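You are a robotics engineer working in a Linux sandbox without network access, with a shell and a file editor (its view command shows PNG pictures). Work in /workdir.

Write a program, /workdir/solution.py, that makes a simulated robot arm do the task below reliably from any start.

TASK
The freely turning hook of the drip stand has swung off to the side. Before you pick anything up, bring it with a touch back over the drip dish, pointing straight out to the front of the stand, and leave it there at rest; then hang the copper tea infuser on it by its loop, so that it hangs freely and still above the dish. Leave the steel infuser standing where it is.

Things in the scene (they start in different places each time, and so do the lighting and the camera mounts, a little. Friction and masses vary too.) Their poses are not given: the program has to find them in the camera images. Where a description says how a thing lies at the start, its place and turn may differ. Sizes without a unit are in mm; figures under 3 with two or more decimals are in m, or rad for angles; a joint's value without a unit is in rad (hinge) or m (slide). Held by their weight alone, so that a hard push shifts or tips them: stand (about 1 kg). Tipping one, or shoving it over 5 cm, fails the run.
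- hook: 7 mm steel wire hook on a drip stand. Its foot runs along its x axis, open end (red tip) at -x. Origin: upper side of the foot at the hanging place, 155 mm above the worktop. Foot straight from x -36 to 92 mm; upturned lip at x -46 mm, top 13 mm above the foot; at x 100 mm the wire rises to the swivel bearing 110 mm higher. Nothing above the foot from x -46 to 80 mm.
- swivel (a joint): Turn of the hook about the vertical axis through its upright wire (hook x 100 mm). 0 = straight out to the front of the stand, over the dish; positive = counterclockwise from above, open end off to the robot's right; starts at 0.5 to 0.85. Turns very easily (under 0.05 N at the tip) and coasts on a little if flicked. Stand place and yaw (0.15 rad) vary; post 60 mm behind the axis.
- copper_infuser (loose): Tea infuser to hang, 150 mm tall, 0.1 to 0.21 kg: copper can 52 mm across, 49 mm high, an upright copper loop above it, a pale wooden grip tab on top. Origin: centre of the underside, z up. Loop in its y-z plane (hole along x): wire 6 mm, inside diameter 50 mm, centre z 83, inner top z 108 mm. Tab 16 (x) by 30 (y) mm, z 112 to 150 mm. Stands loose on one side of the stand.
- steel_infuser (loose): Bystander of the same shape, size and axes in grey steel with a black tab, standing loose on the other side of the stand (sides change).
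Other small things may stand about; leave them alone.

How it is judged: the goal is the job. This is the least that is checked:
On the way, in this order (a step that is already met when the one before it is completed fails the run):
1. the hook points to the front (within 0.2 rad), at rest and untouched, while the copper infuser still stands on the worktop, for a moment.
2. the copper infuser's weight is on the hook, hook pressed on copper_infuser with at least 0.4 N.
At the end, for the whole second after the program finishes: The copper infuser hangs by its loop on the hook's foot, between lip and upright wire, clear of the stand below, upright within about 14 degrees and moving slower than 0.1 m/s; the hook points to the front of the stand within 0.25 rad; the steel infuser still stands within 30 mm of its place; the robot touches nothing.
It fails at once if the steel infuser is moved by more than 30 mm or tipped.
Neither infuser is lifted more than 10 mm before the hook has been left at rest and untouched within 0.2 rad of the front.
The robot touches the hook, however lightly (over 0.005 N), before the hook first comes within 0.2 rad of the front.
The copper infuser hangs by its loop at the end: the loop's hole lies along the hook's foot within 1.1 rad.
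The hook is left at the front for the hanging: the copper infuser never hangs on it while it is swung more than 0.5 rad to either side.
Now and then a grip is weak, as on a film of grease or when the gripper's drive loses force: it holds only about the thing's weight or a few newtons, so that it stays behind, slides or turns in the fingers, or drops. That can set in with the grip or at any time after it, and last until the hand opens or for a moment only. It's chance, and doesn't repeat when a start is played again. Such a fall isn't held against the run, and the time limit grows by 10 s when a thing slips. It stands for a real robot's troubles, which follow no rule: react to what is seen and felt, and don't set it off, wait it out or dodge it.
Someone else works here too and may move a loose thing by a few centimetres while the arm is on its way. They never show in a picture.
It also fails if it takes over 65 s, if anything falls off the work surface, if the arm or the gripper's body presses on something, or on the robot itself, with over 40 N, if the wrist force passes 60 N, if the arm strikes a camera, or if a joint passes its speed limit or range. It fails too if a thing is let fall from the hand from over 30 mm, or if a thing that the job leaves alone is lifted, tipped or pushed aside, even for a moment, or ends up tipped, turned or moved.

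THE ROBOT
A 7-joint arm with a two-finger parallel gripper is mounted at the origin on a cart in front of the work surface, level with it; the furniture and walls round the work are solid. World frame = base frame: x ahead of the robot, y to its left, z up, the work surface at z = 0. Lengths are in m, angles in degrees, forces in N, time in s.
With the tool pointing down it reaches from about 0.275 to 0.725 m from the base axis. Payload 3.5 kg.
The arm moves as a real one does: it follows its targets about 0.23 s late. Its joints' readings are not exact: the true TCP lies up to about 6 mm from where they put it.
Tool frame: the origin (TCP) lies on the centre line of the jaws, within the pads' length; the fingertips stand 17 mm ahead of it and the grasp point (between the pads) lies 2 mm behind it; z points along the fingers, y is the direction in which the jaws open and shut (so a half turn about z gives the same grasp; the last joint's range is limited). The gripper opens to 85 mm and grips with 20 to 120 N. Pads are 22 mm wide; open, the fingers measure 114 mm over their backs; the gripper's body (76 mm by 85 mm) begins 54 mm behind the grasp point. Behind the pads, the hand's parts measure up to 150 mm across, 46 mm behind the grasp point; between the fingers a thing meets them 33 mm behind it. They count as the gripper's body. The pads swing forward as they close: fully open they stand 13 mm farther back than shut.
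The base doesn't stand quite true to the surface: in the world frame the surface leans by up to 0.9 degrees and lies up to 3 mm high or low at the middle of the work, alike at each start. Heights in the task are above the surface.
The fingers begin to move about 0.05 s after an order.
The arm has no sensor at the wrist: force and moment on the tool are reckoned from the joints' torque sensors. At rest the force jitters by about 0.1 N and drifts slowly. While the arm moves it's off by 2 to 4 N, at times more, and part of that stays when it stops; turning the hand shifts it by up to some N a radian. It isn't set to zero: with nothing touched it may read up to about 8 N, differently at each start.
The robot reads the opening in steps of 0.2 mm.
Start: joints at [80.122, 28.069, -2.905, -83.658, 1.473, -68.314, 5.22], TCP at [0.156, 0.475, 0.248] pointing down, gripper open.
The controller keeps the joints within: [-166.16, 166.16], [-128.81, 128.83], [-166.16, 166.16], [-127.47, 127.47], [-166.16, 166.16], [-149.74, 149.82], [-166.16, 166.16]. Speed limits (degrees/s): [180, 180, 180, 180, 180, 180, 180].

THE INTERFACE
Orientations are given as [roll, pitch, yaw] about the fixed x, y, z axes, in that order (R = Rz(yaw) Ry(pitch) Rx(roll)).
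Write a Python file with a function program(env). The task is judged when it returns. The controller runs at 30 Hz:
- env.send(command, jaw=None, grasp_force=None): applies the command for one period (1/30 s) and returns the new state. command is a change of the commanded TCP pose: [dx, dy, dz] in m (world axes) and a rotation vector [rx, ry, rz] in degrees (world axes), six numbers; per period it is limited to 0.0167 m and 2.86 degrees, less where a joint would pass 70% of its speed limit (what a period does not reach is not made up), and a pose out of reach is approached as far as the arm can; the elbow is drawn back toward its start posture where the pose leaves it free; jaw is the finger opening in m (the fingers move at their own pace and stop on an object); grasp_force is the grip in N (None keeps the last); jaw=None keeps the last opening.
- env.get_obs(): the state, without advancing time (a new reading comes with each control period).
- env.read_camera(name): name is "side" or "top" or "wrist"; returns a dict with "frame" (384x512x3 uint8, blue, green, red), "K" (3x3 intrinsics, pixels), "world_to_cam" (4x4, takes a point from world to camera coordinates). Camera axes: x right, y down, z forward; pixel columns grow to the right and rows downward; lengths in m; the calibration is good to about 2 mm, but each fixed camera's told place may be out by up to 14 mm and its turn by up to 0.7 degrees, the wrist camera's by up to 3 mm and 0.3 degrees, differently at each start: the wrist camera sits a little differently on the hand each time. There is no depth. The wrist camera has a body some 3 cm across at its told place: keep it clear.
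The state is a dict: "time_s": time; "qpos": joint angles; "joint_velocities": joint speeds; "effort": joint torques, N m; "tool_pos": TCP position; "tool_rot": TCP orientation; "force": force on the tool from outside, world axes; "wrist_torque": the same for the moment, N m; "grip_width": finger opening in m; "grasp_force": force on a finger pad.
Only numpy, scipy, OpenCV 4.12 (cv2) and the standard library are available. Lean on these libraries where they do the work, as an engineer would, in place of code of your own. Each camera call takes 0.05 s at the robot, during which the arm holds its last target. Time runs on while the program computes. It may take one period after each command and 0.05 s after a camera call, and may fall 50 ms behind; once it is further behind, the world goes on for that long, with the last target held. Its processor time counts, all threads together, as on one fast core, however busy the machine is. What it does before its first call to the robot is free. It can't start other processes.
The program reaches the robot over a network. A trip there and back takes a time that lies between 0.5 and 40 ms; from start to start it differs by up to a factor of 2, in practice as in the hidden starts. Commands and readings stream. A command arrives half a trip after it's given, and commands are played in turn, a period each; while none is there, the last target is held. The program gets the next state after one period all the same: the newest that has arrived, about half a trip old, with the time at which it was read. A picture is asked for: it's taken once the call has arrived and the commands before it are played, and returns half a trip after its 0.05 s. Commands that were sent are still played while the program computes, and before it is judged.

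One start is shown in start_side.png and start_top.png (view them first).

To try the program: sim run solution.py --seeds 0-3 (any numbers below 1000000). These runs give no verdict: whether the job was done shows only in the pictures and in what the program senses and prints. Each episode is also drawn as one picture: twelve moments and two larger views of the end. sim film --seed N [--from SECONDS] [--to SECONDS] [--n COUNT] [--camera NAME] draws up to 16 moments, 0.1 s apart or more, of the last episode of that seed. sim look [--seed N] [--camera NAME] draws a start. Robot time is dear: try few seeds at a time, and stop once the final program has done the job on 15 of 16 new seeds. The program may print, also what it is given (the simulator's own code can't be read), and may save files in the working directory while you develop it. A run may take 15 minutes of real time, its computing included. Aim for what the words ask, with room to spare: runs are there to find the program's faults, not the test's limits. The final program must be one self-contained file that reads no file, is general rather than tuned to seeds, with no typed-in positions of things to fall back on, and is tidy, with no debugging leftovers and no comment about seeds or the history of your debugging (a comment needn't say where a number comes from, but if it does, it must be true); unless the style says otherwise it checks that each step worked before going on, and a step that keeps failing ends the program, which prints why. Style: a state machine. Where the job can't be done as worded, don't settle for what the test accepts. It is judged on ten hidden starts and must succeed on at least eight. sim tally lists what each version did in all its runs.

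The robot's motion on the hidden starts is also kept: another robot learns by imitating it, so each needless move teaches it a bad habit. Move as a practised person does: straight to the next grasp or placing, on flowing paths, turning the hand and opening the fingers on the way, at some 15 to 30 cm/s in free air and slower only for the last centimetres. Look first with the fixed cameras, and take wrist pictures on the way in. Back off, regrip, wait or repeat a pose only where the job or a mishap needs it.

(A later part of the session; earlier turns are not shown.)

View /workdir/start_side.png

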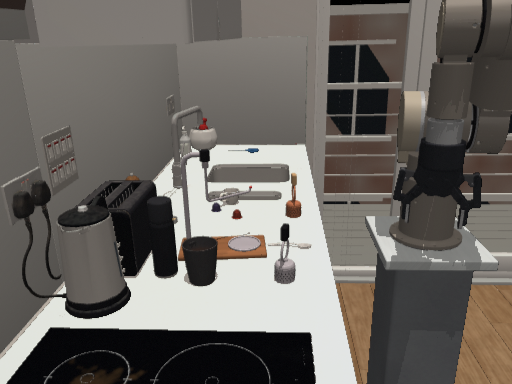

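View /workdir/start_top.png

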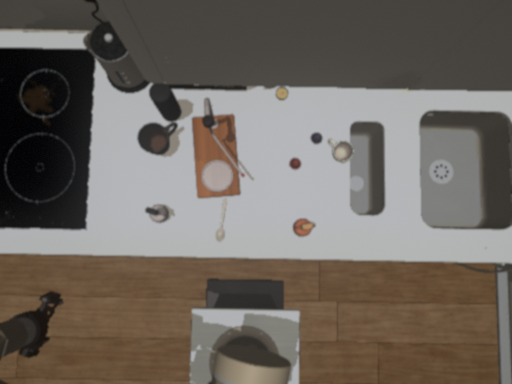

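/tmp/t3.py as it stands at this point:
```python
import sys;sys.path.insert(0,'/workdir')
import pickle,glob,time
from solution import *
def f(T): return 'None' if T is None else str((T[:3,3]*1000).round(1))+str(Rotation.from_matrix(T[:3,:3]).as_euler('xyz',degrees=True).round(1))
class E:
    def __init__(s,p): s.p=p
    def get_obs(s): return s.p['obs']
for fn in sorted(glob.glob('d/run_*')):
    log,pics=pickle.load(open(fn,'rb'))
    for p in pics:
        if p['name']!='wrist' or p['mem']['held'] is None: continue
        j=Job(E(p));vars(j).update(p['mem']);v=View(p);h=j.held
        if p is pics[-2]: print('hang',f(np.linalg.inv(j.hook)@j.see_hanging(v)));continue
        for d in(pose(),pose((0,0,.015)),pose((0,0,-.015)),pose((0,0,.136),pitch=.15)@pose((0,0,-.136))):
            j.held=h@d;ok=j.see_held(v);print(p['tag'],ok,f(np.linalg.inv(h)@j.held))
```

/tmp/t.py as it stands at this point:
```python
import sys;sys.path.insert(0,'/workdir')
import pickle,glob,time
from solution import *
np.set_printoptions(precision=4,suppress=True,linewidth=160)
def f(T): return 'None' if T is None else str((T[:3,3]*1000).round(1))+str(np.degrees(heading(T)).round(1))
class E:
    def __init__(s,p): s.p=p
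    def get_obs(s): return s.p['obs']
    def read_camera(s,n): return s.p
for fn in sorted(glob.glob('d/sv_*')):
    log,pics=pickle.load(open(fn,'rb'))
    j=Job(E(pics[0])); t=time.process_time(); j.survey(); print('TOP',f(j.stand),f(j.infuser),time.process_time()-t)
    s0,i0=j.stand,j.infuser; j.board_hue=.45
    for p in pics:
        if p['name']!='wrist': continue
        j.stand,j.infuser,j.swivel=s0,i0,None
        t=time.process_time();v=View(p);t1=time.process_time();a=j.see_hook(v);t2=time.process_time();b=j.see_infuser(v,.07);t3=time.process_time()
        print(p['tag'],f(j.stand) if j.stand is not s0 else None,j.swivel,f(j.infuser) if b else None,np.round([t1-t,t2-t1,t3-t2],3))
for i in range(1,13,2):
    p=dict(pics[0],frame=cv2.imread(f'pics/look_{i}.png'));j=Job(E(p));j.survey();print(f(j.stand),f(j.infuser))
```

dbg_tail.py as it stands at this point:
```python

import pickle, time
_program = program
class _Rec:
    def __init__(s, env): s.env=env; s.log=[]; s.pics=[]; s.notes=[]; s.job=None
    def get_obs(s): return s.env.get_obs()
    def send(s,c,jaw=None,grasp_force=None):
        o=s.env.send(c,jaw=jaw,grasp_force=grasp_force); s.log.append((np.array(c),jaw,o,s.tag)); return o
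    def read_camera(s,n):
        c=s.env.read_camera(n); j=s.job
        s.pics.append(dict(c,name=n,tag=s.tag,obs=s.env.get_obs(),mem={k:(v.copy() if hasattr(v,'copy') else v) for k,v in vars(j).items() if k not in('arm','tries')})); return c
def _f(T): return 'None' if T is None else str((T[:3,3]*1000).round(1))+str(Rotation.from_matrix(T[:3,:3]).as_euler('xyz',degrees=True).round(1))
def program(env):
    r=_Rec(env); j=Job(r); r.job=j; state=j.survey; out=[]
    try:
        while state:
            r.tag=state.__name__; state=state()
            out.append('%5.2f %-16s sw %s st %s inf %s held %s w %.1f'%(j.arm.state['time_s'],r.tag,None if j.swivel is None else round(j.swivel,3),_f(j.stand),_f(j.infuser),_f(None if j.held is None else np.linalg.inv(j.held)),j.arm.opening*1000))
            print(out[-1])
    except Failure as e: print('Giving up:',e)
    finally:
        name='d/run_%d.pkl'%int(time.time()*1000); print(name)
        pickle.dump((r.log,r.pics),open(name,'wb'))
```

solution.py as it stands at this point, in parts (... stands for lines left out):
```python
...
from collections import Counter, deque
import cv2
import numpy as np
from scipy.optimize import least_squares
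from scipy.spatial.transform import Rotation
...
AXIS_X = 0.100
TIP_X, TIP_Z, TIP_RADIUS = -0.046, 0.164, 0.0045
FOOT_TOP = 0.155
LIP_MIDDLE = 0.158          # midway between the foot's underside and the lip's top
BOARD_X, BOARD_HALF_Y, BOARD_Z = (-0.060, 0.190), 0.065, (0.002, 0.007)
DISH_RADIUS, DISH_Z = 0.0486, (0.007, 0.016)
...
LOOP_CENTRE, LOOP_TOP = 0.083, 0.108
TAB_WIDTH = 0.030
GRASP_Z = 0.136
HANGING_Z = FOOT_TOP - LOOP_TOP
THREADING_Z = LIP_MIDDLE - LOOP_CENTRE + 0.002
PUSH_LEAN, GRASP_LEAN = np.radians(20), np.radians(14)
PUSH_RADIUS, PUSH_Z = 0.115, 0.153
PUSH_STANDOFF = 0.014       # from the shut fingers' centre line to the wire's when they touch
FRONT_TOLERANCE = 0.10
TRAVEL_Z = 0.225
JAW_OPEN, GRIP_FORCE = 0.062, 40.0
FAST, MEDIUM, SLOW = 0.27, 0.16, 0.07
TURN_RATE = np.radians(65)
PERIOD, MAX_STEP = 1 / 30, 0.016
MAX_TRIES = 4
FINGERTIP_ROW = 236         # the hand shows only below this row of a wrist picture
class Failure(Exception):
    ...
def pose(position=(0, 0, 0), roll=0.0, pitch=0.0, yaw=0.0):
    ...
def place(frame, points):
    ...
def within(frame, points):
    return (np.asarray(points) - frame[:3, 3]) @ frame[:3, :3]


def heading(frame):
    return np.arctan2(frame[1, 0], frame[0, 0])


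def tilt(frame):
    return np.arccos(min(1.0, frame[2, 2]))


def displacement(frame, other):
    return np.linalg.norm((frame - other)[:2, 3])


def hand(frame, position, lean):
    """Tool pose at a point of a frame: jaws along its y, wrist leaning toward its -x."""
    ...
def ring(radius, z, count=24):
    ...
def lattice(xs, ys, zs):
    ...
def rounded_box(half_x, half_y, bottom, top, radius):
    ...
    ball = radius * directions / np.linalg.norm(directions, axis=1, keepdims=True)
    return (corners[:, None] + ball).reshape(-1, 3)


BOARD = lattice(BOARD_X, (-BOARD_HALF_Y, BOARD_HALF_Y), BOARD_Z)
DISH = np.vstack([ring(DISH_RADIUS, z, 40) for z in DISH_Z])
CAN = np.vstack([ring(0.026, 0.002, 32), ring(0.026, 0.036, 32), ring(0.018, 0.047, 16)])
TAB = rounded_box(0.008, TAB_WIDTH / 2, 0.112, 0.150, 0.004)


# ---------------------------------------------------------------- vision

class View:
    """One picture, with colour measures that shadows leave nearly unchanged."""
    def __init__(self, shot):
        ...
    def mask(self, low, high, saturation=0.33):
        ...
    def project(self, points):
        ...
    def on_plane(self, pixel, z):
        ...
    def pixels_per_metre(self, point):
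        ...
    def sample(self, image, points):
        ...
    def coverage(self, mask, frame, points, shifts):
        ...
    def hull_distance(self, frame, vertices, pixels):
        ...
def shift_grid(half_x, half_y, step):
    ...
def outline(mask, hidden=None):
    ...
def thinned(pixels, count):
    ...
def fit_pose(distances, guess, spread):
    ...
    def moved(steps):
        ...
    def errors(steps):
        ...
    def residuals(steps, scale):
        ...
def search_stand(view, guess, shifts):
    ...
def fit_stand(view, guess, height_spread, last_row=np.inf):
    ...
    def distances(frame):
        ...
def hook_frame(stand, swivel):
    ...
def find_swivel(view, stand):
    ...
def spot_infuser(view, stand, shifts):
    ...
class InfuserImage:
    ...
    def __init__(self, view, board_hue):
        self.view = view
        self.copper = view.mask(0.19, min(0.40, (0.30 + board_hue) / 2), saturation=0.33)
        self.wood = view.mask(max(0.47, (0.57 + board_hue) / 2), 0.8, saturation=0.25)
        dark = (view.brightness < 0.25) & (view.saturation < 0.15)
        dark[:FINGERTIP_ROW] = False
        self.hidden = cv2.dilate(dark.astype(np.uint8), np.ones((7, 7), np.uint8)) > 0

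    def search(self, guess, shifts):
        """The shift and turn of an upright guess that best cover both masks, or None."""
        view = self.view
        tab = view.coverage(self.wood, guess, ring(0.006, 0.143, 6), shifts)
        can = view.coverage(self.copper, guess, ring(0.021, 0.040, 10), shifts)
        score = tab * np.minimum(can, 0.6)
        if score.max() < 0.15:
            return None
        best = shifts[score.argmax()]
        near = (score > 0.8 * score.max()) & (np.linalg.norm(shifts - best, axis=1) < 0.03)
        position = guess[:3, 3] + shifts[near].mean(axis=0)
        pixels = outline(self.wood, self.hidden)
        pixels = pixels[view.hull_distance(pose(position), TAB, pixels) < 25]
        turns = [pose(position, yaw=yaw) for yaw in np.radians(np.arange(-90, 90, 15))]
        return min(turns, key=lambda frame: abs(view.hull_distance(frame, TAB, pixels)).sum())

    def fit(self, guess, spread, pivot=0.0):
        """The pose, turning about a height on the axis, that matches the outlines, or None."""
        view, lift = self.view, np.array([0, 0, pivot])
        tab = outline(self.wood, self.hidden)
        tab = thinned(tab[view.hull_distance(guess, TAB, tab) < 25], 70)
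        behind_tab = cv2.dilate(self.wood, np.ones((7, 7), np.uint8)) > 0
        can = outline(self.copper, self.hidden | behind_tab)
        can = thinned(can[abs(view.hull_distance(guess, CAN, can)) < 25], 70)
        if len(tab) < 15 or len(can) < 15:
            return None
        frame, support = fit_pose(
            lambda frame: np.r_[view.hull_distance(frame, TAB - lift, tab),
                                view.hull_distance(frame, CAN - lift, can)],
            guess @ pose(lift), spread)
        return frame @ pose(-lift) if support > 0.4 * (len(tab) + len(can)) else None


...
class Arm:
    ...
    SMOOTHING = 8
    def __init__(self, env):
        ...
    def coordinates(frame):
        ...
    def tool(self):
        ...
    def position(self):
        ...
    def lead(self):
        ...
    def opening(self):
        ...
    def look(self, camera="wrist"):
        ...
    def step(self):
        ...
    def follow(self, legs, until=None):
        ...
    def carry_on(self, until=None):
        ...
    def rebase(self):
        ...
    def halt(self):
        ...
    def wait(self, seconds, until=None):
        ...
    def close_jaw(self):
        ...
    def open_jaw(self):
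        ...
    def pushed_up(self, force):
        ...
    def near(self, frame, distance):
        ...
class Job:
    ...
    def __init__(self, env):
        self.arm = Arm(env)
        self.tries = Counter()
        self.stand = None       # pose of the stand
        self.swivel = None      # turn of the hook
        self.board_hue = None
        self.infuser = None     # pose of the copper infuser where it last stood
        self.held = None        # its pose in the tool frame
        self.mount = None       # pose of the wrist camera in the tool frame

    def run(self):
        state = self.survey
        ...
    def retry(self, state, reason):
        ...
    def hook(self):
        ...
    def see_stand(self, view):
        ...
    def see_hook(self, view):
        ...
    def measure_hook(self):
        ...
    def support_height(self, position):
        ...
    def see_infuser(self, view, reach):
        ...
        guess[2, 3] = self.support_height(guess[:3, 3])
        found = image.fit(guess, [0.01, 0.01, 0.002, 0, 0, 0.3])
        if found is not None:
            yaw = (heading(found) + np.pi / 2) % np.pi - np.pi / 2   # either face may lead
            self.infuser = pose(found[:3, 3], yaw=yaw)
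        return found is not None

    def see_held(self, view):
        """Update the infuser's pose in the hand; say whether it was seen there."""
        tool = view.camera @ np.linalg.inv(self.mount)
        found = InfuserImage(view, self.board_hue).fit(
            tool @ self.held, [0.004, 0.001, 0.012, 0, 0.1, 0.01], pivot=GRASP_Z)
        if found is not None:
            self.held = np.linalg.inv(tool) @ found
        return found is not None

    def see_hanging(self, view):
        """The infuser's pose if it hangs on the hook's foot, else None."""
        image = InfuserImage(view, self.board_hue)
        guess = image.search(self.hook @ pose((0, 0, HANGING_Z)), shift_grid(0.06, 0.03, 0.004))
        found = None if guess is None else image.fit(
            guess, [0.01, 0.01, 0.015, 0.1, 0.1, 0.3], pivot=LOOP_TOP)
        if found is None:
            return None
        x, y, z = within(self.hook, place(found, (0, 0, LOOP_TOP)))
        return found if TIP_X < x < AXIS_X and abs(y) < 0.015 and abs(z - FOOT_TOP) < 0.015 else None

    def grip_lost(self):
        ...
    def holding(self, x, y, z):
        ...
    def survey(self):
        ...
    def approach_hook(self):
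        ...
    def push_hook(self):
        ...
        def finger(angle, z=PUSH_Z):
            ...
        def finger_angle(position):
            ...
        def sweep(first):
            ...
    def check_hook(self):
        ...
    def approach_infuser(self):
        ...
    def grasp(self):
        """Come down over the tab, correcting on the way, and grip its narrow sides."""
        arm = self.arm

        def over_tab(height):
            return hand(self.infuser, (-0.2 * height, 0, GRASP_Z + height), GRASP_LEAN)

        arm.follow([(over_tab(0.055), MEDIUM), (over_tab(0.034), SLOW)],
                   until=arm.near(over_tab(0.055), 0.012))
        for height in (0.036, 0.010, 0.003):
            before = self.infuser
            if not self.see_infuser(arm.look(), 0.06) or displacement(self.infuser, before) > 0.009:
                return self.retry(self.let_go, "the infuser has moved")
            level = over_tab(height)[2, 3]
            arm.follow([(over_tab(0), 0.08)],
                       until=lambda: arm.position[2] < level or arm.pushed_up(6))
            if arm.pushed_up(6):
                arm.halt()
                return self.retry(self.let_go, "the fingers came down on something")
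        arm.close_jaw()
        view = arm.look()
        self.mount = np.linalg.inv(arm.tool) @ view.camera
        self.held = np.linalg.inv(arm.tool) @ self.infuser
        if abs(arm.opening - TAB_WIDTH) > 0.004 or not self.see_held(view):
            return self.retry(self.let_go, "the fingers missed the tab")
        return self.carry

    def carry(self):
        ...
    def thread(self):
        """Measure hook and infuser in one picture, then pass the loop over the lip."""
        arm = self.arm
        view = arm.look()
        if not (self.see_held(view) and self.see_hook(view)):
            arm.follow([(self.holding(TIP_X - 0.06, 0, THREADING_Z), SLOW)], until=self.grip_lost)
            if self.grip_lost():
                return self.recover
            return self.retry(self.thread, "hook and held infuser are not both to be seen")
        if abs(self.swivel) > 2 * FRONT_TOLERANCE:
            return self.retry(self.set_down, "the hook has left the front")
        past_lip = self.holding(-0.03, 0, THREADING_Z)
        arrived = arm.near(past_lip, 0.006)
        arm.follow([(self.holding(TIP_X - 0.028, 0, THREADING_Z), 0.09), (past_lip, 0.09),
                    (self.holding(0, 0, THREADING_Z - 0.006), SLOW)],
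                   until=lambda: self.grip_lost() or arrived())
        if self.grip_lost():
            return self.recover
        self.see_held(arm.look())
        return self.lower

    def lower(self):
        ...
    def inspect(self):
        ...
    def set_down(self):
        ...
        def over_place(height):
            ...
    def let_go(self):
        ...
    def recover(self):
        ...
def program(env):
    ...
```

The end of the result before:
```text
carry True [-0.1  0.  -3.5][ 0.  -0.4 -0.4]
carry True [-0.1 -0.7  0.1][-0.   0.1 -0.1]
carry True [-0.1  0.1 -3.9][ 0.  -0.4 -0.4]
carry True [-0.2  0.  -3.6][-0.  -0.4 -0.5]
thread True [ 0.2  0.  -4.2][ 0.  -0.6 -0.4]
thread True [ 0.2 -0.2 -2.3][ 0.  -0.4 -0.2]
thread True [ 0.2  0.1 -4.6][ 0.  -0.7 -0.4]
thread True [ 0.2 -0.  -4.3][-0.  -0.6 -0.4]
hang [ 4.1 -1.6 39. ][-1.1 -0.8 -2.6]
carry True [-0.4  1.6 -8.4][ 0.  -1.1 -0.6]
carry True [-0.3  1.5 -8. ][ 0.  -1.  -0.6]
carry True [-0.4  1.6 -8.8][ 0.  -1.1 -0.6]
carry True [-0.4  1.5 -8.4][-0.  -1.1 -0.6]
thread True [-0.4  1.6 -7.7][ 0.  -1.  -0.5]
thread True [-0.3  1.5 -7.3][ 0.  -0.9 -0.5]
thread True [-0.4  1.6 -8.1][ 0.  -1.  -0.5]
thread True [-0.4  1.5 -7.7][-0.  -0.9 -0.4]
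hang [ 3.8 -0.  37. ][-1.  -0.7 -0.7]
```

```bash
cd /workdir; cat > /tmp/ov.py <<'E'
import sys;sys.path.insert(0,'/workdir')
import pickle,glob,time
from solution import *
class E:
    def __init__(s,p): s.p=p
    def get_obs(s): return s.p['obs']
tiles=[]
for fn in sorted(glob.glob('d/run_*'))[:2]:
    log,pics=pickle.load(open(fn,'rb'))
    for p in pics[-4:-1]:
        j=Job(E(p));vars(j).update(p['mem']);v=View(p);I=InfuserImage(v,j.board_hue);print(j.board_hue)
        if p is pics[-2]: F=j.see_hanging(v);F0=j.hook@pose((0.002,0,.047))
        else: F0=v.camera@np.linalg.inv(j.mount)@j.held;j.see_held(v);F=v.camera@np.linalg.inv(j.mount)@j.held
        cen=v.project(place(F,[0,0,.11])).astype(int)-80; im=cv2.resize(np.clip(p['frame'][cen[1]:cen[1]+160,cen[0]:cen[0]+160]*1.8,0,255).astype(np.uint8),None,fx=4,fy=4,interpolation=cv2.INTER_NEAREST)
        for G,col in((F,(0,255,0)),(F0,(255,255,255))):
          for B in(CAN,TAB): cv2.polylines(im,[cv2.convexHull(((v.project(place(G,B))-cen+.5)*4).astype(np.int32))],True,col)
        for pts,col in((outline(I.wood,I.hidden),(255,0,0)),(outline(I.copper,I.hidden|(cv2.dilate(I.wood,np.ones((7,7),np.uint8))>0)),(255,0,255))):
          for u in pts: cv2.circle(im,((u-cen+.5)*4).astype(int).tolist(),1,col,-1)
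        tiles.append(im)
cv2.imwrite('/tmp/a.png',np.vstack([np.hstack(tiles[i:i+3]) for i in(0,3)]))
E
python3 /tmp/ov.py
```

View /tmp/a.png

```text
0.4717444181442261
0.4717444181442261
0.4717444181442261
0.4836881756782532
0.4836881756782532
0.4836881756782532
```

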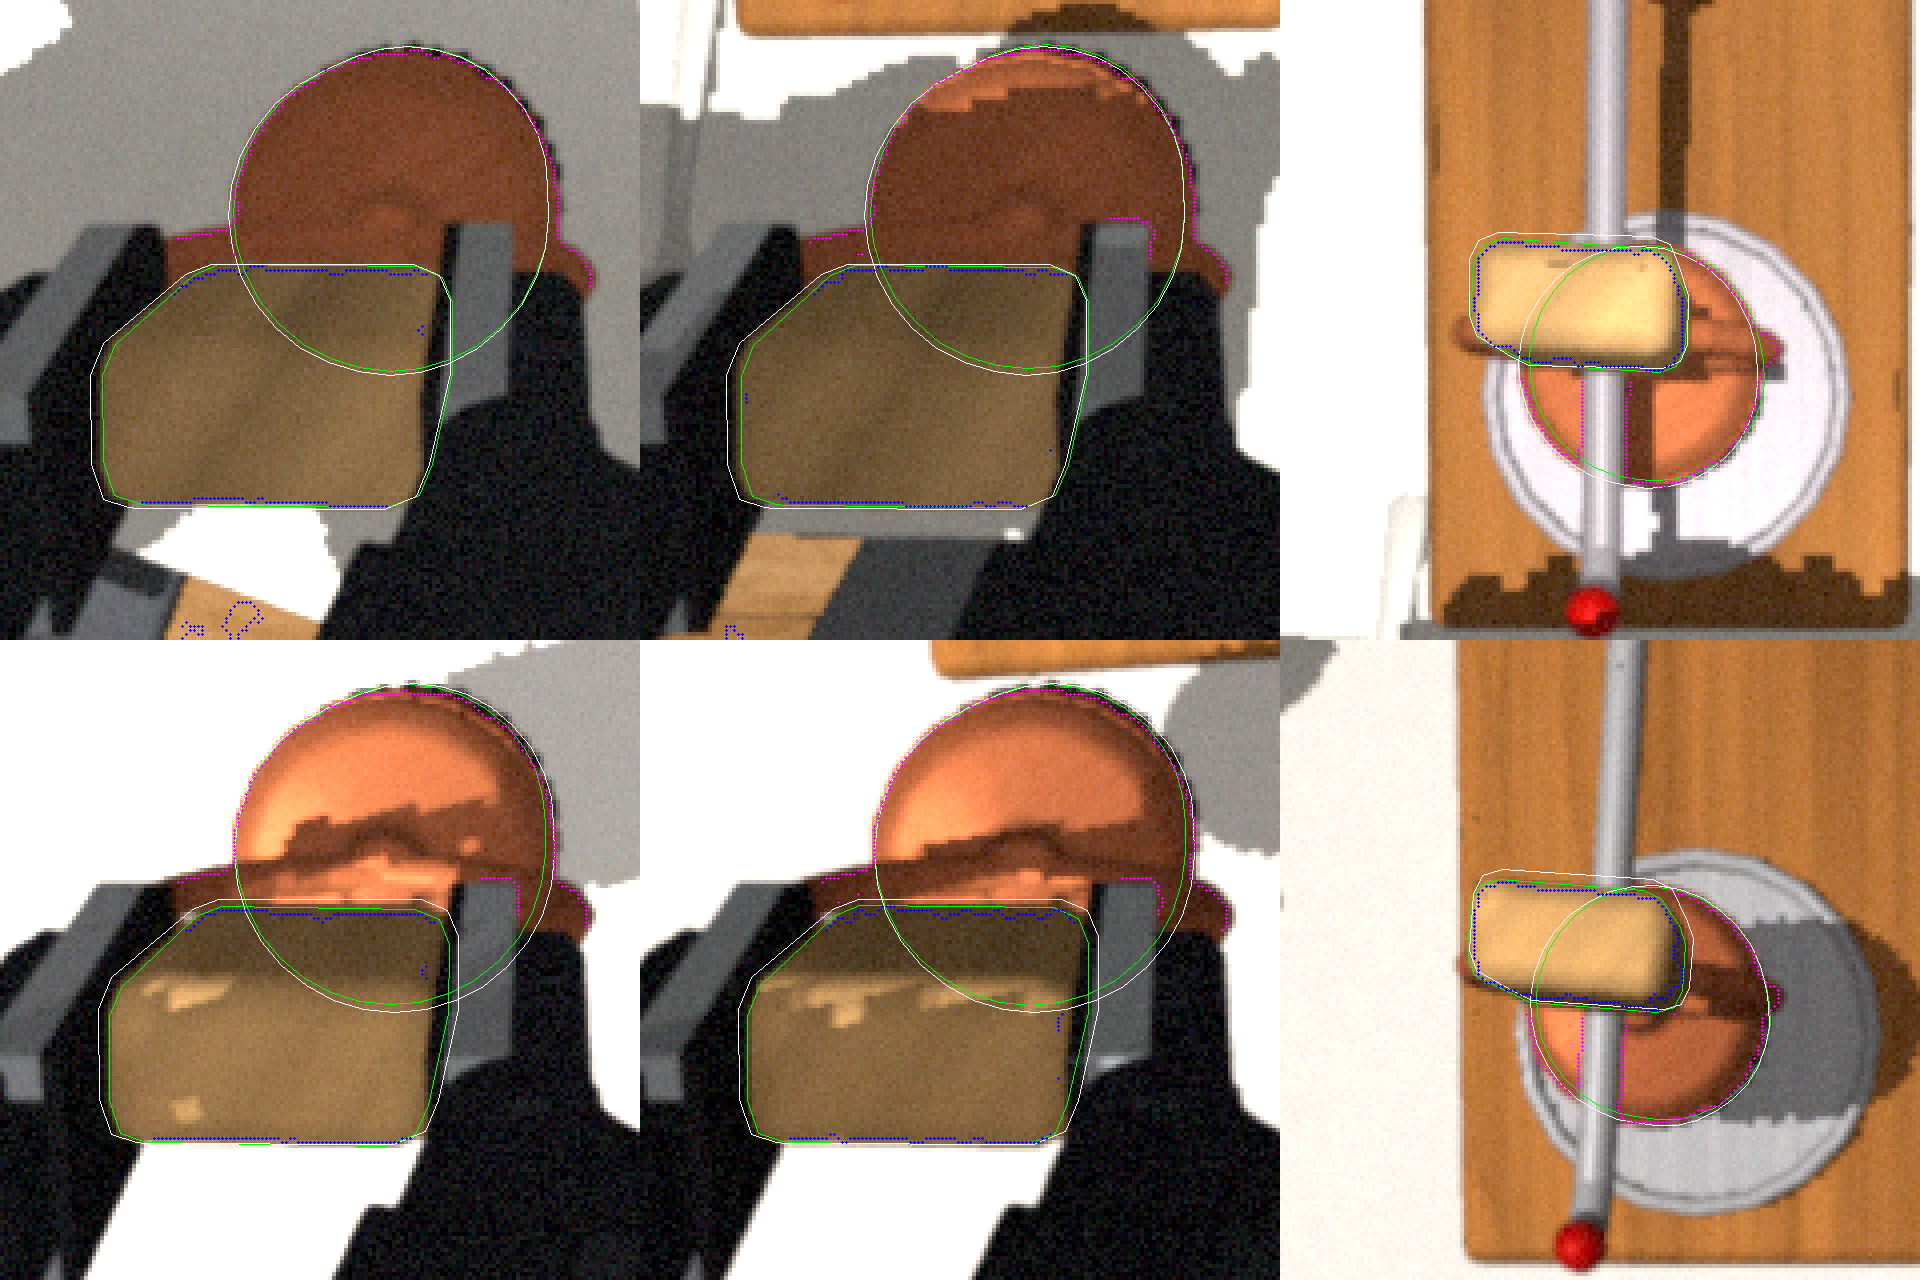

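```bash
cd /workdir; python3 - <<'E'
s=open('solution.py').read()
def rep(a,b):
    global s
    assert a in s,a
    s=s.replace(a,b)
a=s.index("        self.wood = view.mask(");b=s.index("    def search(")
s=s[:a]+'''        paler_than_board = view.mask(max(0.47, (0.57 + board_hue) / 2), 0.8, saturation=0.25)
        self.wood = view.mask(0.43, 0.8, saturation=0.25) & cv2.dilate(paler_than_board, None)
        # The camera sits beside the right finger, so only that one cuts into the outlines.
        dark = (view.brightness < 0.25) & (view.saturation < 0.15)
        dark[:FINGERTIP_ROW] = False
        self.hidden = cv2.dilate(dark.astype(np.uint8), np.ones((1, 9), np.uint8), anchor=(0, 0)) > 0

'''+s[b:]
rep("rounded_box(0.008, TAB_WIDTH / 2, 0.112, 0.150, 0.004)","rounded_box(0.0078, 0.0146, 0.112, 0.150, 0.004)")
open('solution.py','w').write(s)
E
python3 /tmp/t3.py; python3 /tmp/ov.py;  python3 /tmp/t.py | grep -E "^c[12]"|cut -c1-110
```

View /tmp/a.png

```text
carry True [-0.1 -1.1  3.7][-0.   0.6 -0.2]
carry False [ 0.  0. 15.][0. 0. 0.]
carry True [-0.1 -1.1  3.5][-0.   0.6 -0.2]
carry True [-0.1 -1.1  3.5][-0.   0.6 -0.3]
thread True [ 0.2 -1.2  4.2][-0.   0.5 -0.1]
thread True [ 0.2 -1.4  4.9][-0.   0.6 -0.1]
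thread True [ 0.2 -1.1  3.9][-0.   0.5 -0.3]
thread True [ 0.3 -1.2  4.2][-0.   0.5 -0.2]
hang [ 2.6 -1.2 53.7][-0.1 -1.  -2.5]
carry True [-0.5  0.4 -0.9][-0.   0.  -0.3]
carry True [-0.5  0.4 -0.6][-0.   0.  -0.3]
carry True [-0.5  0.5 -1.2][ 0.  -0.  -0.4]
carry True [-0.6  0.4 -0.9][-0.   0.  -0.3]
thread True [-0.5  0.4 -0.7][-0.   0.  -0.3]
thread True [-0.5  0.4 -0.4][-0.   0.1 -0.3]
thread True [-0.5  0.5 -0.9][-0.   0.  -0.3]
thread True [-0.5  0.4 -0.7][-0.   0.  -0.1]
hang [ 2.3  0.3 51.4][ 0.1 -0.8 -1.2]
0.4717444181442261
0.4717444181442261
0.4717444181442261
0.4836881756782532
0.4836881756782532
0.4836881756782532
c1_mv [489.2 -28.8  -0.2]1.2 0.5329867831965934 None [0.006 0.039 0.061]
c1_mv [488.5 -31.3   6.4]1.1 None [ 402.  -283.1    7.6]18.5 [0.007 0.043 0.046]
c1 None None [ 401.3 -283.5    3.4]19.3 [0.009 0.005 0.054]
c2 None None [ 401.2 -283.6    4.2]19.1 [0.011 0.005 0.056]
c1_mv [518.9  -8.7  -0.7]7.5 0.6064842522545563 None [0.008 0.038 0.004]
c1_mv [519.   -9.4  -2.4]7.5 None None [0.007 0.039 0.005]
c1_mv [519.  -10.9  -4.1]7.4 None [541.7 364.6  -4.5]5.6 [0.018 0.043 0.062]
c1_mv [518.  -11.8  -2.1]7.6 None [540.6 363.7  -3.7]13.2 [0.011 0.04  0.048]
c1_mv None None [540.4 362.4  -1.8]13.5 [0.008 0.004 0.044]
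c1_mv None None [540.3 362.2  -0. ]14.8 [0.013 0.004 0.043]
c1 None None [540.3 362.1   0.5]14.1 [0.011 0.004 0.042]
c2 None None [540.5 361.6   1.1]13.8 [0.015 0.004 0.043]
c1_mv [590.8  20.1  -0.4]-7.4 0.6993992053352475 None [0.008 0.033 0.004]
c1_mv [590.5  20.4  -0.4]-7.4 0.6986207659085409 None [0.01  0.038 0.004]
c1_mv [590.5  20.   -1.9]-7.4 None [560.7 303.7  -2.3]-20.9 [0.01  0.04  0.066]
c1_mv [590.3  19.3  -2.8]-7.5 None [559.8 303.5  -3.9]-18.1 [0.01  0.038 0.048]
c1_mv [589.7  19.   -1.2]-7.5 None [559.7 302.5  -1.8]-19.1 [0.009 0.041 0.047]
c1 [589.6  20.3   2.7]-7.4 None [560.1 301.3   3.3]-17.2 [0.01  0.042 0.041]
c2 None None [559.8 301.3   0.3]-18.6 [0.009 0.004 0.042]
```

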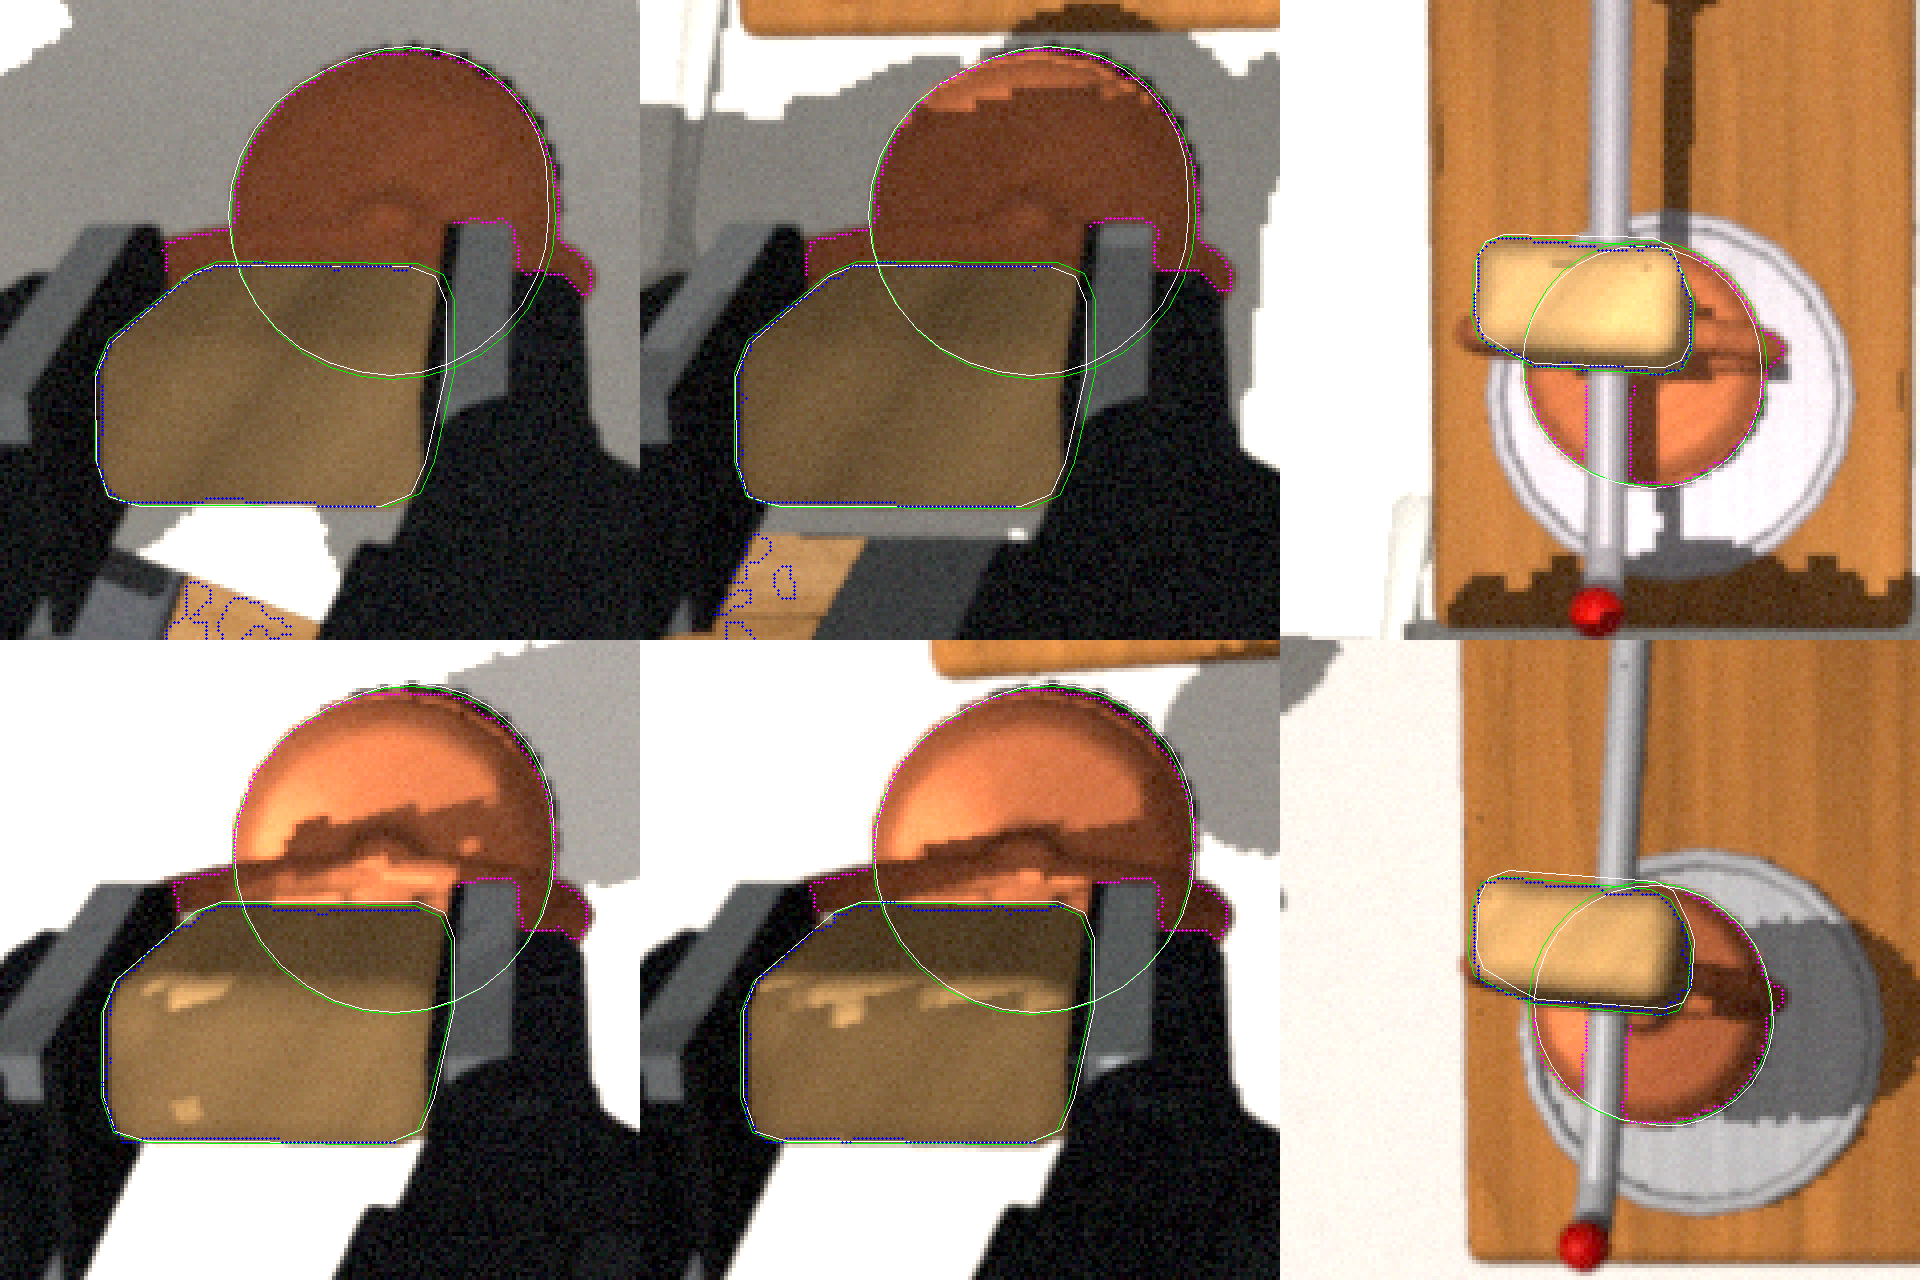

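```bash
cd /workdir; python3 - <<'E'
s=open('solution.py').read()
def rep(a,b):
    global s
    assert a in s,a
    s=s.replace(a,b)
rep('''    def search(self, guess''','''    def tab_outline(self, guess):
        """The outline of the wooden patch that lies most on the guessed tab."""
        labels = cv2.connectedComponents(self.wood)[1]
        corners = cv2.convexHull(self.view.project(place(guess, TAB)).astype(np.int32))
        expected = cv2.fillConvexPoly(np.zeros_like(self.wood), corners, 1)
        votes = np.bincount(labels[expected > 0], minlength=2)
        pixels = outline((labels == 1 + votes[1:].argmax()).astype(np.uint8), self.hidden)
        return thinned(pixels[self.view.hull_distance(guess, TAB, pixels) < 25], 70)

    def search(self, guess''')
rep('''        pixels = outline(self.wood, self.hidden)
        pixels = pixels[view.hull_distance(pose(position), TAB, pixels) < 25]
''','''        pixels = self.tab_outline(pose(position))
''')
rep('''        tab = outline(self.wood, self.hidden)
        tab = thinned(tab[view.hull_distance(guess, TAB, tab) < 25], 70)
''','''        tab = self.tab_outline(guess)
''')
rep("support > 0.4 * (len(tab)","support > 0.35 * (len(tab)")
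a=s.index("    def see_held(");b=s.index("    def see_hanging(")
s=s[:a]+'''    def see_grip(self, view):
        """Measure a fresh grip. The infuser still stands, so its height is known, and what
        the picture says differently is the picture's error."""
        tool = self.arm.tool
        found = InfuserImage(view, self.board_hue).fit(
            self.infuser, [0.004, 0.004, 0.003, 0, 0.01, 0.03], pivot=GRASP_Z)
        if found is not None:
            self.mount = np.linalg.inv(tool) @ view.camera
            self.depth_error = found[2, 3] - self.infuser[2, 3]
            self.held = np.linalg.inv(tool) @ found @ pose((0, 0, -self.depth_error))
        return found is not None

    def see_held(self, view):
        """Update how the infuser has slid or turned in the hand; say whether it was seen."""
        tool = view.camera @ np.linalg.inv(self.mount)
        guess = tool @ self.held @ pose((0, 0, self.depth_error))
        found = InfuserImage(view, self.board_hue).fit(
            guess, [0.004, 0, 0.012, 0, 0.1, 0], pivot=GRASP_Z)
        if found is not None:
            self.held = np.linalg.inv(tool) @ found @ pose((0, 0, -self.depth_error))
        return found is not None

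'''+s[b:]
rep('''        view = arm.look()
        self.mount = np.linalg.inv(arm.tool) @ view.camera
        self.held = np.linalg.inv(arm.tool) @ self.infuser
        if abs(arm.opening - TAB_WIDTH) > 0.004 or not self.see_held(view):''','''        if abs(arm.opening - TAB_WIDTH) > 0.004 or not self.see_grip(arm.look()):''')
rep('''in the tool frame

    def run''','''in the tool frame
        self.depth_error = 0.0  # how much too high that camera sees the held infuser

    def run''')
rep('''def tilt(frame):
    return np.arccos(min(1.0, frame[2, 2]))


''','')
rep("abs(z - FOOT_TOP) < 0.015","abs(z - FOOT_TOP) < 0.018")
open('solution.py','w').write(s)
s=open('dbg_tail.py').read()
s=s.replace("_f(j.stand),_f(j.infuser)","_f(j.stand) if 'hook' in r.tag or r.tag=='thread' else '',_f(j.infuser) if r.tag in('approach_infuser','grasp','survey') else ''")
open('dbg_tail.py','w').write(s)
E
mkdir -p old; mv d/run_* old/; cat solution.py dbg_tail.py > dbg.py; sim run dbg.py --seeds 4-9
```

```text
seed 4: ran (17.61 s, 0.05 s of it while the program computed)
  peaks (forces smoothed over 0.04 s; joint_speed as a share of its limit): {'wrist_N': 10.04, 'joint_speed': 0.45}
  printed:
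     0.00 survey           sw None st  inf [ 432. -204.    0.][0. 0. 0.] held None w 85.3
     2.18 approach_hook    sw 0.707 st [534.4  33.8  -2. ][ 0.   0.  -7.2] inf  held None w 0.0
     5.99 push_hook        sw 0.707 st [533.6  32.1  -0.8][ 0.   0.  -7.2] inf  held None w 0.0
     6.99 check_hook       sw -0.01 st [534.4  33.   -1.6][ 0.   0.  -7.3] inf  held None w 0.0
     7.81 approach_infuser sw -0.01 st  inf [ 447.8 -219.4   -2.2][ 0.   0.  19.9] held None w 61.9
     9.78 grasp            sw -0.01 st  inf [ 4.470e+02 -2.184e+02 -3.000e-01][ 0.   0.  21.9] held [  0.5   0.7 137.2][179.9 -14.3   0.3] w 29.4
    11.95 carry            sw -0.01 st  inf  held [  0.6   0.7 137.4][179.9 -14.3   0.3] w 29.4
    12.90 thread           sw -0.01 st [533.3  33.3  -1.2][ 0.   0.  -7.2] inf  held [  0.8   0.7 137.4][179.9 -14.3   0.3] w 29.4
    14.50 lower            sw -0.01 st  inf  held [  0.9   0.7 138. ][179.9 -14.3   0.3] w 54.9
    The copper infuser hangs still above the dish.
    16.20 inspect          sw -0.018 st  inf  held [  0.9   0.7 138. ][179.9 -14.3   0.3] w 61.9
    d/run_1799217364560.pkl
seed 5: ran (16.32 s, 0.06 s of it while the program computed)
  peaks (forces smoothed over 0.04 s; joint_speed as a share of its limit): {'wrist_N': 10.58, 'joint_speed': 0.34}
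  printed:
     0.00 survey           sw None st  inf [ 480. -148.    0.][0. 0. 0.] held None w 85.3
     2.35 approach_hook    sw 0.511 st [ 5.729e+02  1.510e+01 -2.000e-01][ 0.  0. -4.] inf  held None w 0.0
     5.59 push_hook        sw 0.511 st [571.5  14.3   1.2][ 0.   0.  -4.1] inf  held None w 0.0
     6.59 check_hook       sw -0.001 st [573.2  14.9  -0.6][ 0.   0.  -4.2] inf  held None w 0.0
     7.11 approach_infuser sw -0.001 st  inf [ 493.  -154.3   -0.8][  0.    0.  -24.6] held None w 60.4
     9.11 grasp            sw -0.001 st  inf [ 492.5 -154.8    1.8][  0.    0.  -23.8] held [ -1.    1.4 135.6][-1.80e+02 -1.43e+01  1.00e-01] w 29.4
    10.88 carry            sw -0.001 st  inf  held [ -0.9   1.4 135.7][-1.80e+02 -1.45e+01  1.00e-01] w 29.4
    11.83 thread           sw -0.002 st [ 5.718e+02  1.490e+01 -2.000e-01][ 0.  0. -4.] inf  held [ -1.2   1.4 135.5][-1.80e+02 -1.39e+01  1.00e-01] w 29.4
    13.27 lower            sw -0.002 st  inf  held [ -1.1   1.4 135.4][-1.80e+02 -1.49e+01  1.00e-01] w 54.9
    The copper infuser hangs still above the dish.
    14.91 inspect          sw -0.006 st  inf  held [ -1.1   1.4 135.4][-1.80e+02 -1.49e+01  1.00e-01] w 61.9
    d/run_1799217362706.pkl
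seed 6: ran (17.89 s)
  peaks (forces smoothed over 0.04 s; joint_speed as a share of its limit): {'wrist_N': 9.15, 'joint_speed': 0.27}
  printed:
     0.00 survey           sw None st  inf [488. 204.   0.][0. 0. 0.] held None w 85.3
     2.55 approach_hook    sw 0.838 st [531.4 -63.4   3.4][ 0.   0.  -2.3] inf  held None w 0.0
     6.56 push_hook        sw 0.838 st [530.1 -63.8   3.5][ 0.   0.  -2.3] inf  held None w 0.0
     7.66 check_hook       sw -0.001 st [531.4 -63.1   3.3][ 0.   0.  -2.3] inf  held None w 0.0
     8.54 approach_infuser sw -0.001 st  inf [493.9 212.8   0.9][ 0.   0.  -5.7] held None w 61.9
    10.38 grasp            sw -0.001 st  inf [493.8 211.5   2.3][ 0.   0.  -5.4] held [-1.000e-01  1.400e+00  1.359e+02][-180.   -14.5   -0.9] w 29.2
    12.58 carry            sw -0.001 st  inf  held [ -0.5   1.4 134.9][-180.   -14.9   -0.9] w 29.2
    13.53 thread           sw -0.001 st [530.7 -62.7   3.9][ 0.   0.  -2.3] inf  held [ -0.6   1.4 134.3][-180.   -15.5   -0.9] w 29.2
    14.91 lower            sw -0.001 st  inf  held [ -0.6   1.4 134.7][-180.   -15.5   -0.9] w 54.9
    The copper infuser hangs still above the dish.
    16.54 inspect          sw -0.002 st  inf  held [ -0.6   1.4 134.7][-180.   -15.5   -0.9] w 61.9
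    d/run_1799217369250.pkl
seed 7: stopped at 10.85 s: the force at the wrist passed 60 N (10.85 s, 0.05 s of it while the program computed)
  peaks (forces smoothed over 0.04 s; joint_speed as a share of its limit): {'wrist_N': 60.32, 'joint_speed': 0.23}
  printed:
     0.00 survey           sw None st  inf [480. 108.   0.][0. 0. 0.] held None w 85.3
     2.53 approach_hook    sw 0.597 st [560.3 -34.8   1. ][ 0.   0.  -4.8] inf  held None w 0.0
     5.94 push_hook        sw 0.597 st [559.3 -35.2   1.5][ 0.   0.  -4.8] inf  held None w 0.0
     7.04 check_hook       sw -0.018 st [560.4 -34.6   0.7][ 0.   0.  -4.9] inf  held None w 0.0
     7.46 approach_infuser sw -0.018 st  inf [481.2 109.9   0. ][ 0.   0.  -9.9] held None w 45.6
     9.30 grasp            sw -0.018 st  inf [481.5 109.7   1.9][  0.    0.  -12.2] held [ -1.2   0.4 135.5][-180.   -14.1   -0.2] w 29.4
    the infuser slid in the fingers: trying again
     9.82 carry            sw -0.018 st  inf  held [ -1.    0.4 153.4][-180.   -14.    -0.2] w 29.9
    d/run_1799217384307.pkl
seed 8: ran (19.71 s, 0.06 s of it while the program computed)
  peaks (forces smoothed over 0.04 s; joint_speed as a share of its limit): {'wrist_N': 17.34, 'joint_speed': 0.43}; upsets: ['stand was moved 16 mm at 4.3 s']
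  printed:
     0.00 survey           sw None st  inf [ 416. -268.    0.][0. 0. 0.] held None w 85.3
     2.48 approach_hook    sw 0.797 st [ 5.519e+02 -1.760e+01  4.000e-01][0.  0.  4.4] inf  held None w 0.0
     6.56 push_hook        sw 0.797 st [559.2  -3.2   2.1][0.  0.  4.5] inf  held None w 0.0
     7.56 check_hook       sw -0.019 st [560.4  -3.4   1. ][0.  0.  4.5] inf  held None w 0.0
     8.47 approach_infuser sw -0.019 st  inf [ 421.4 -267.9    0.6][ 0.   0.  55.7] held None w 61.9
    the infuser has moved: trying again
     9.46 grasp            sw -0.019 st  inf [ 421.4 -267.9    0.6][ 0.   0.  55.7] held None w 61.9
     9.46 let_go           sw -0.019 st  inf  held None w 61.9
     9.46 approach_infuser sw -0.019 st  inf [ 421.6 -267.7    3.1][ 0.  0. 31.] held None w 61.9
    the infuser has moved: trying again
    10.28 grasp            sw -0.019 st  inf [ 422.5 -267.4    0.9][  0.    0.  -15.2] held None w 61.9
    10.87 let_go           sw -0.019 st  inf  held None w 61.9
    12.42 approach_infuser sw -0.019 st  inf [ 421.8 -265.5    2.9][  0.    0.  -24.7] held None w 61.9
    the infuser has moved: trying again
    13.65 grasp            sw -0.019 st  inf [ 422.5 -266.4    2.6][ 0.   0.  -0.3] held None w 61.9
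    14.27 let_go           sw -0.019 st  inf  held None w 61.9
    14.27 approach_infuser sw -0.019 st  inf [ 421.5 -266.4    3.3][ 0.   0.  28.5] held None w 61.9
    16.24 grasp            sw -0.019 st  inf [ 422.1 -265.1    4.7][  0.    0.  -57.6] held [  1.7  -0.2 138.6][-179.6  -13.2   14.7] w 31.0
    16.91 carry            sw -0.019 st  inf  held [  3.   -0.2 136.2][-179.2  -11.6   14.6] w 17.9
    the infuser dropped out of the fingers: trying again
    16.91 recover          sw -0.019 st  inf  held [  3.   -0.2 136.2][-179.2  -11.6   14.6] w 17.9
    16.91 approach_infuser sw -0.019 st  inf [ 423.4 -265.7    3. ][ 0.   0.  -4.1] held [  3.   -0.2 136.2][-179.2  -11.6   14.6] w 17.9
    Giving up: the infuser has moved
    d/run_1799217561790.pkl
seed 9: ran (18.51 s)
  peaks (forces smoothed over 0.04 s; joint_speed as a share of its limit): {'wrist_N': 1.3, 'joint_speed': 0.41}; upsets: ['stand was moved 22 mm at 3.8 s']
  printed:
     0.00 survey           sw None st  inf [560. 340.   0.][0. 0. 0.] held None w 85.3
     2.15 approach_hook    sw 0.746 st [5.398e+02 7.600e+01 1.000e-01][0.  0.  4.4] inf  held None w 0.0
     6.09 push_hook        sw 0.746 st [532.6  55.5   0.8][0.  0.  4.5] inf  held None w 0.0
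     7.19 check_hook       sw -0.008 st [532.9  56.2   0.7][0.  0.  4.5] inf  held None w 0.0
    no standing copper infuser is to be seen: trying again
     9.32 approach_infuser sw -0.008 st  inf [560.  340.    0.7][0. 0. 0.] held None w 61.9
     9.32 approach_infuser sw -0.008 st  inf [5.464e+02 3.290e+02 1.000e-01][ 0.   0.  36.8] held None w 61.9
    the infuser has moved: trying again
    10.29 grasp            sw -0.008 st  inf [5.464e+02 3.290e+02 1.000e-01][ 0.   0.  36.8] held None w 61.9
    10.29 let_go           sw -0.008 st  inf  held None w 61.9
    11.70 approach_infuser sw -0.008 st  inf [ 5.480e+02  3.292e+02 -2.000e-01][ 0.   0.  30.3] held None w 61.9
    the infuser has moved: trying again
    12.58 grasp            sw -0.008 st  inf [ 5.480e+02  3.292e+02 -2.000e-01][ 0.   0.  30.3] held None w 61.9
    12.58 let_go           sw -0.008 st  inf  held None w 61.9
    13.98 approach_infuser sw -0.008 st  inf [5.481e+02 3.293e+02 3.000e-01][ 0.   0.  33.6] held None w 61.9
    the infuser has moved: trying again
    14.87 grasp            sw -0.008 st  inf [5.481e+02 3.293e+02 3.000e-01][ 0.   0.  33.6] held None w 61.9
    14.87 let_go           sw -0.008 st  inf  held None w 61.9
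    16.27 approach_infuser sw -0.008 st  inf [548.  329.3   0. ][ 0.   0.  41.2] held None w 61.9
    Giving up: the infuser has moved
    d/run_1799217485177.pkl
seed 4 drawn, picture: /workdir/pics/film_15_4.png
seed 5 drawn, picture: /workdir/pics/film_15_5.png
seed 6 drawn, picture: /workdir/pics/film_15_6.png
seed 7 drawn, picture: /workdir/pics/film_15_7.png
seed 8 drawn, picture: /workdir/pics/film_15_8.png
seed 9 drawn, picture: /workdir/pics/film_15_9.png
6 run
```

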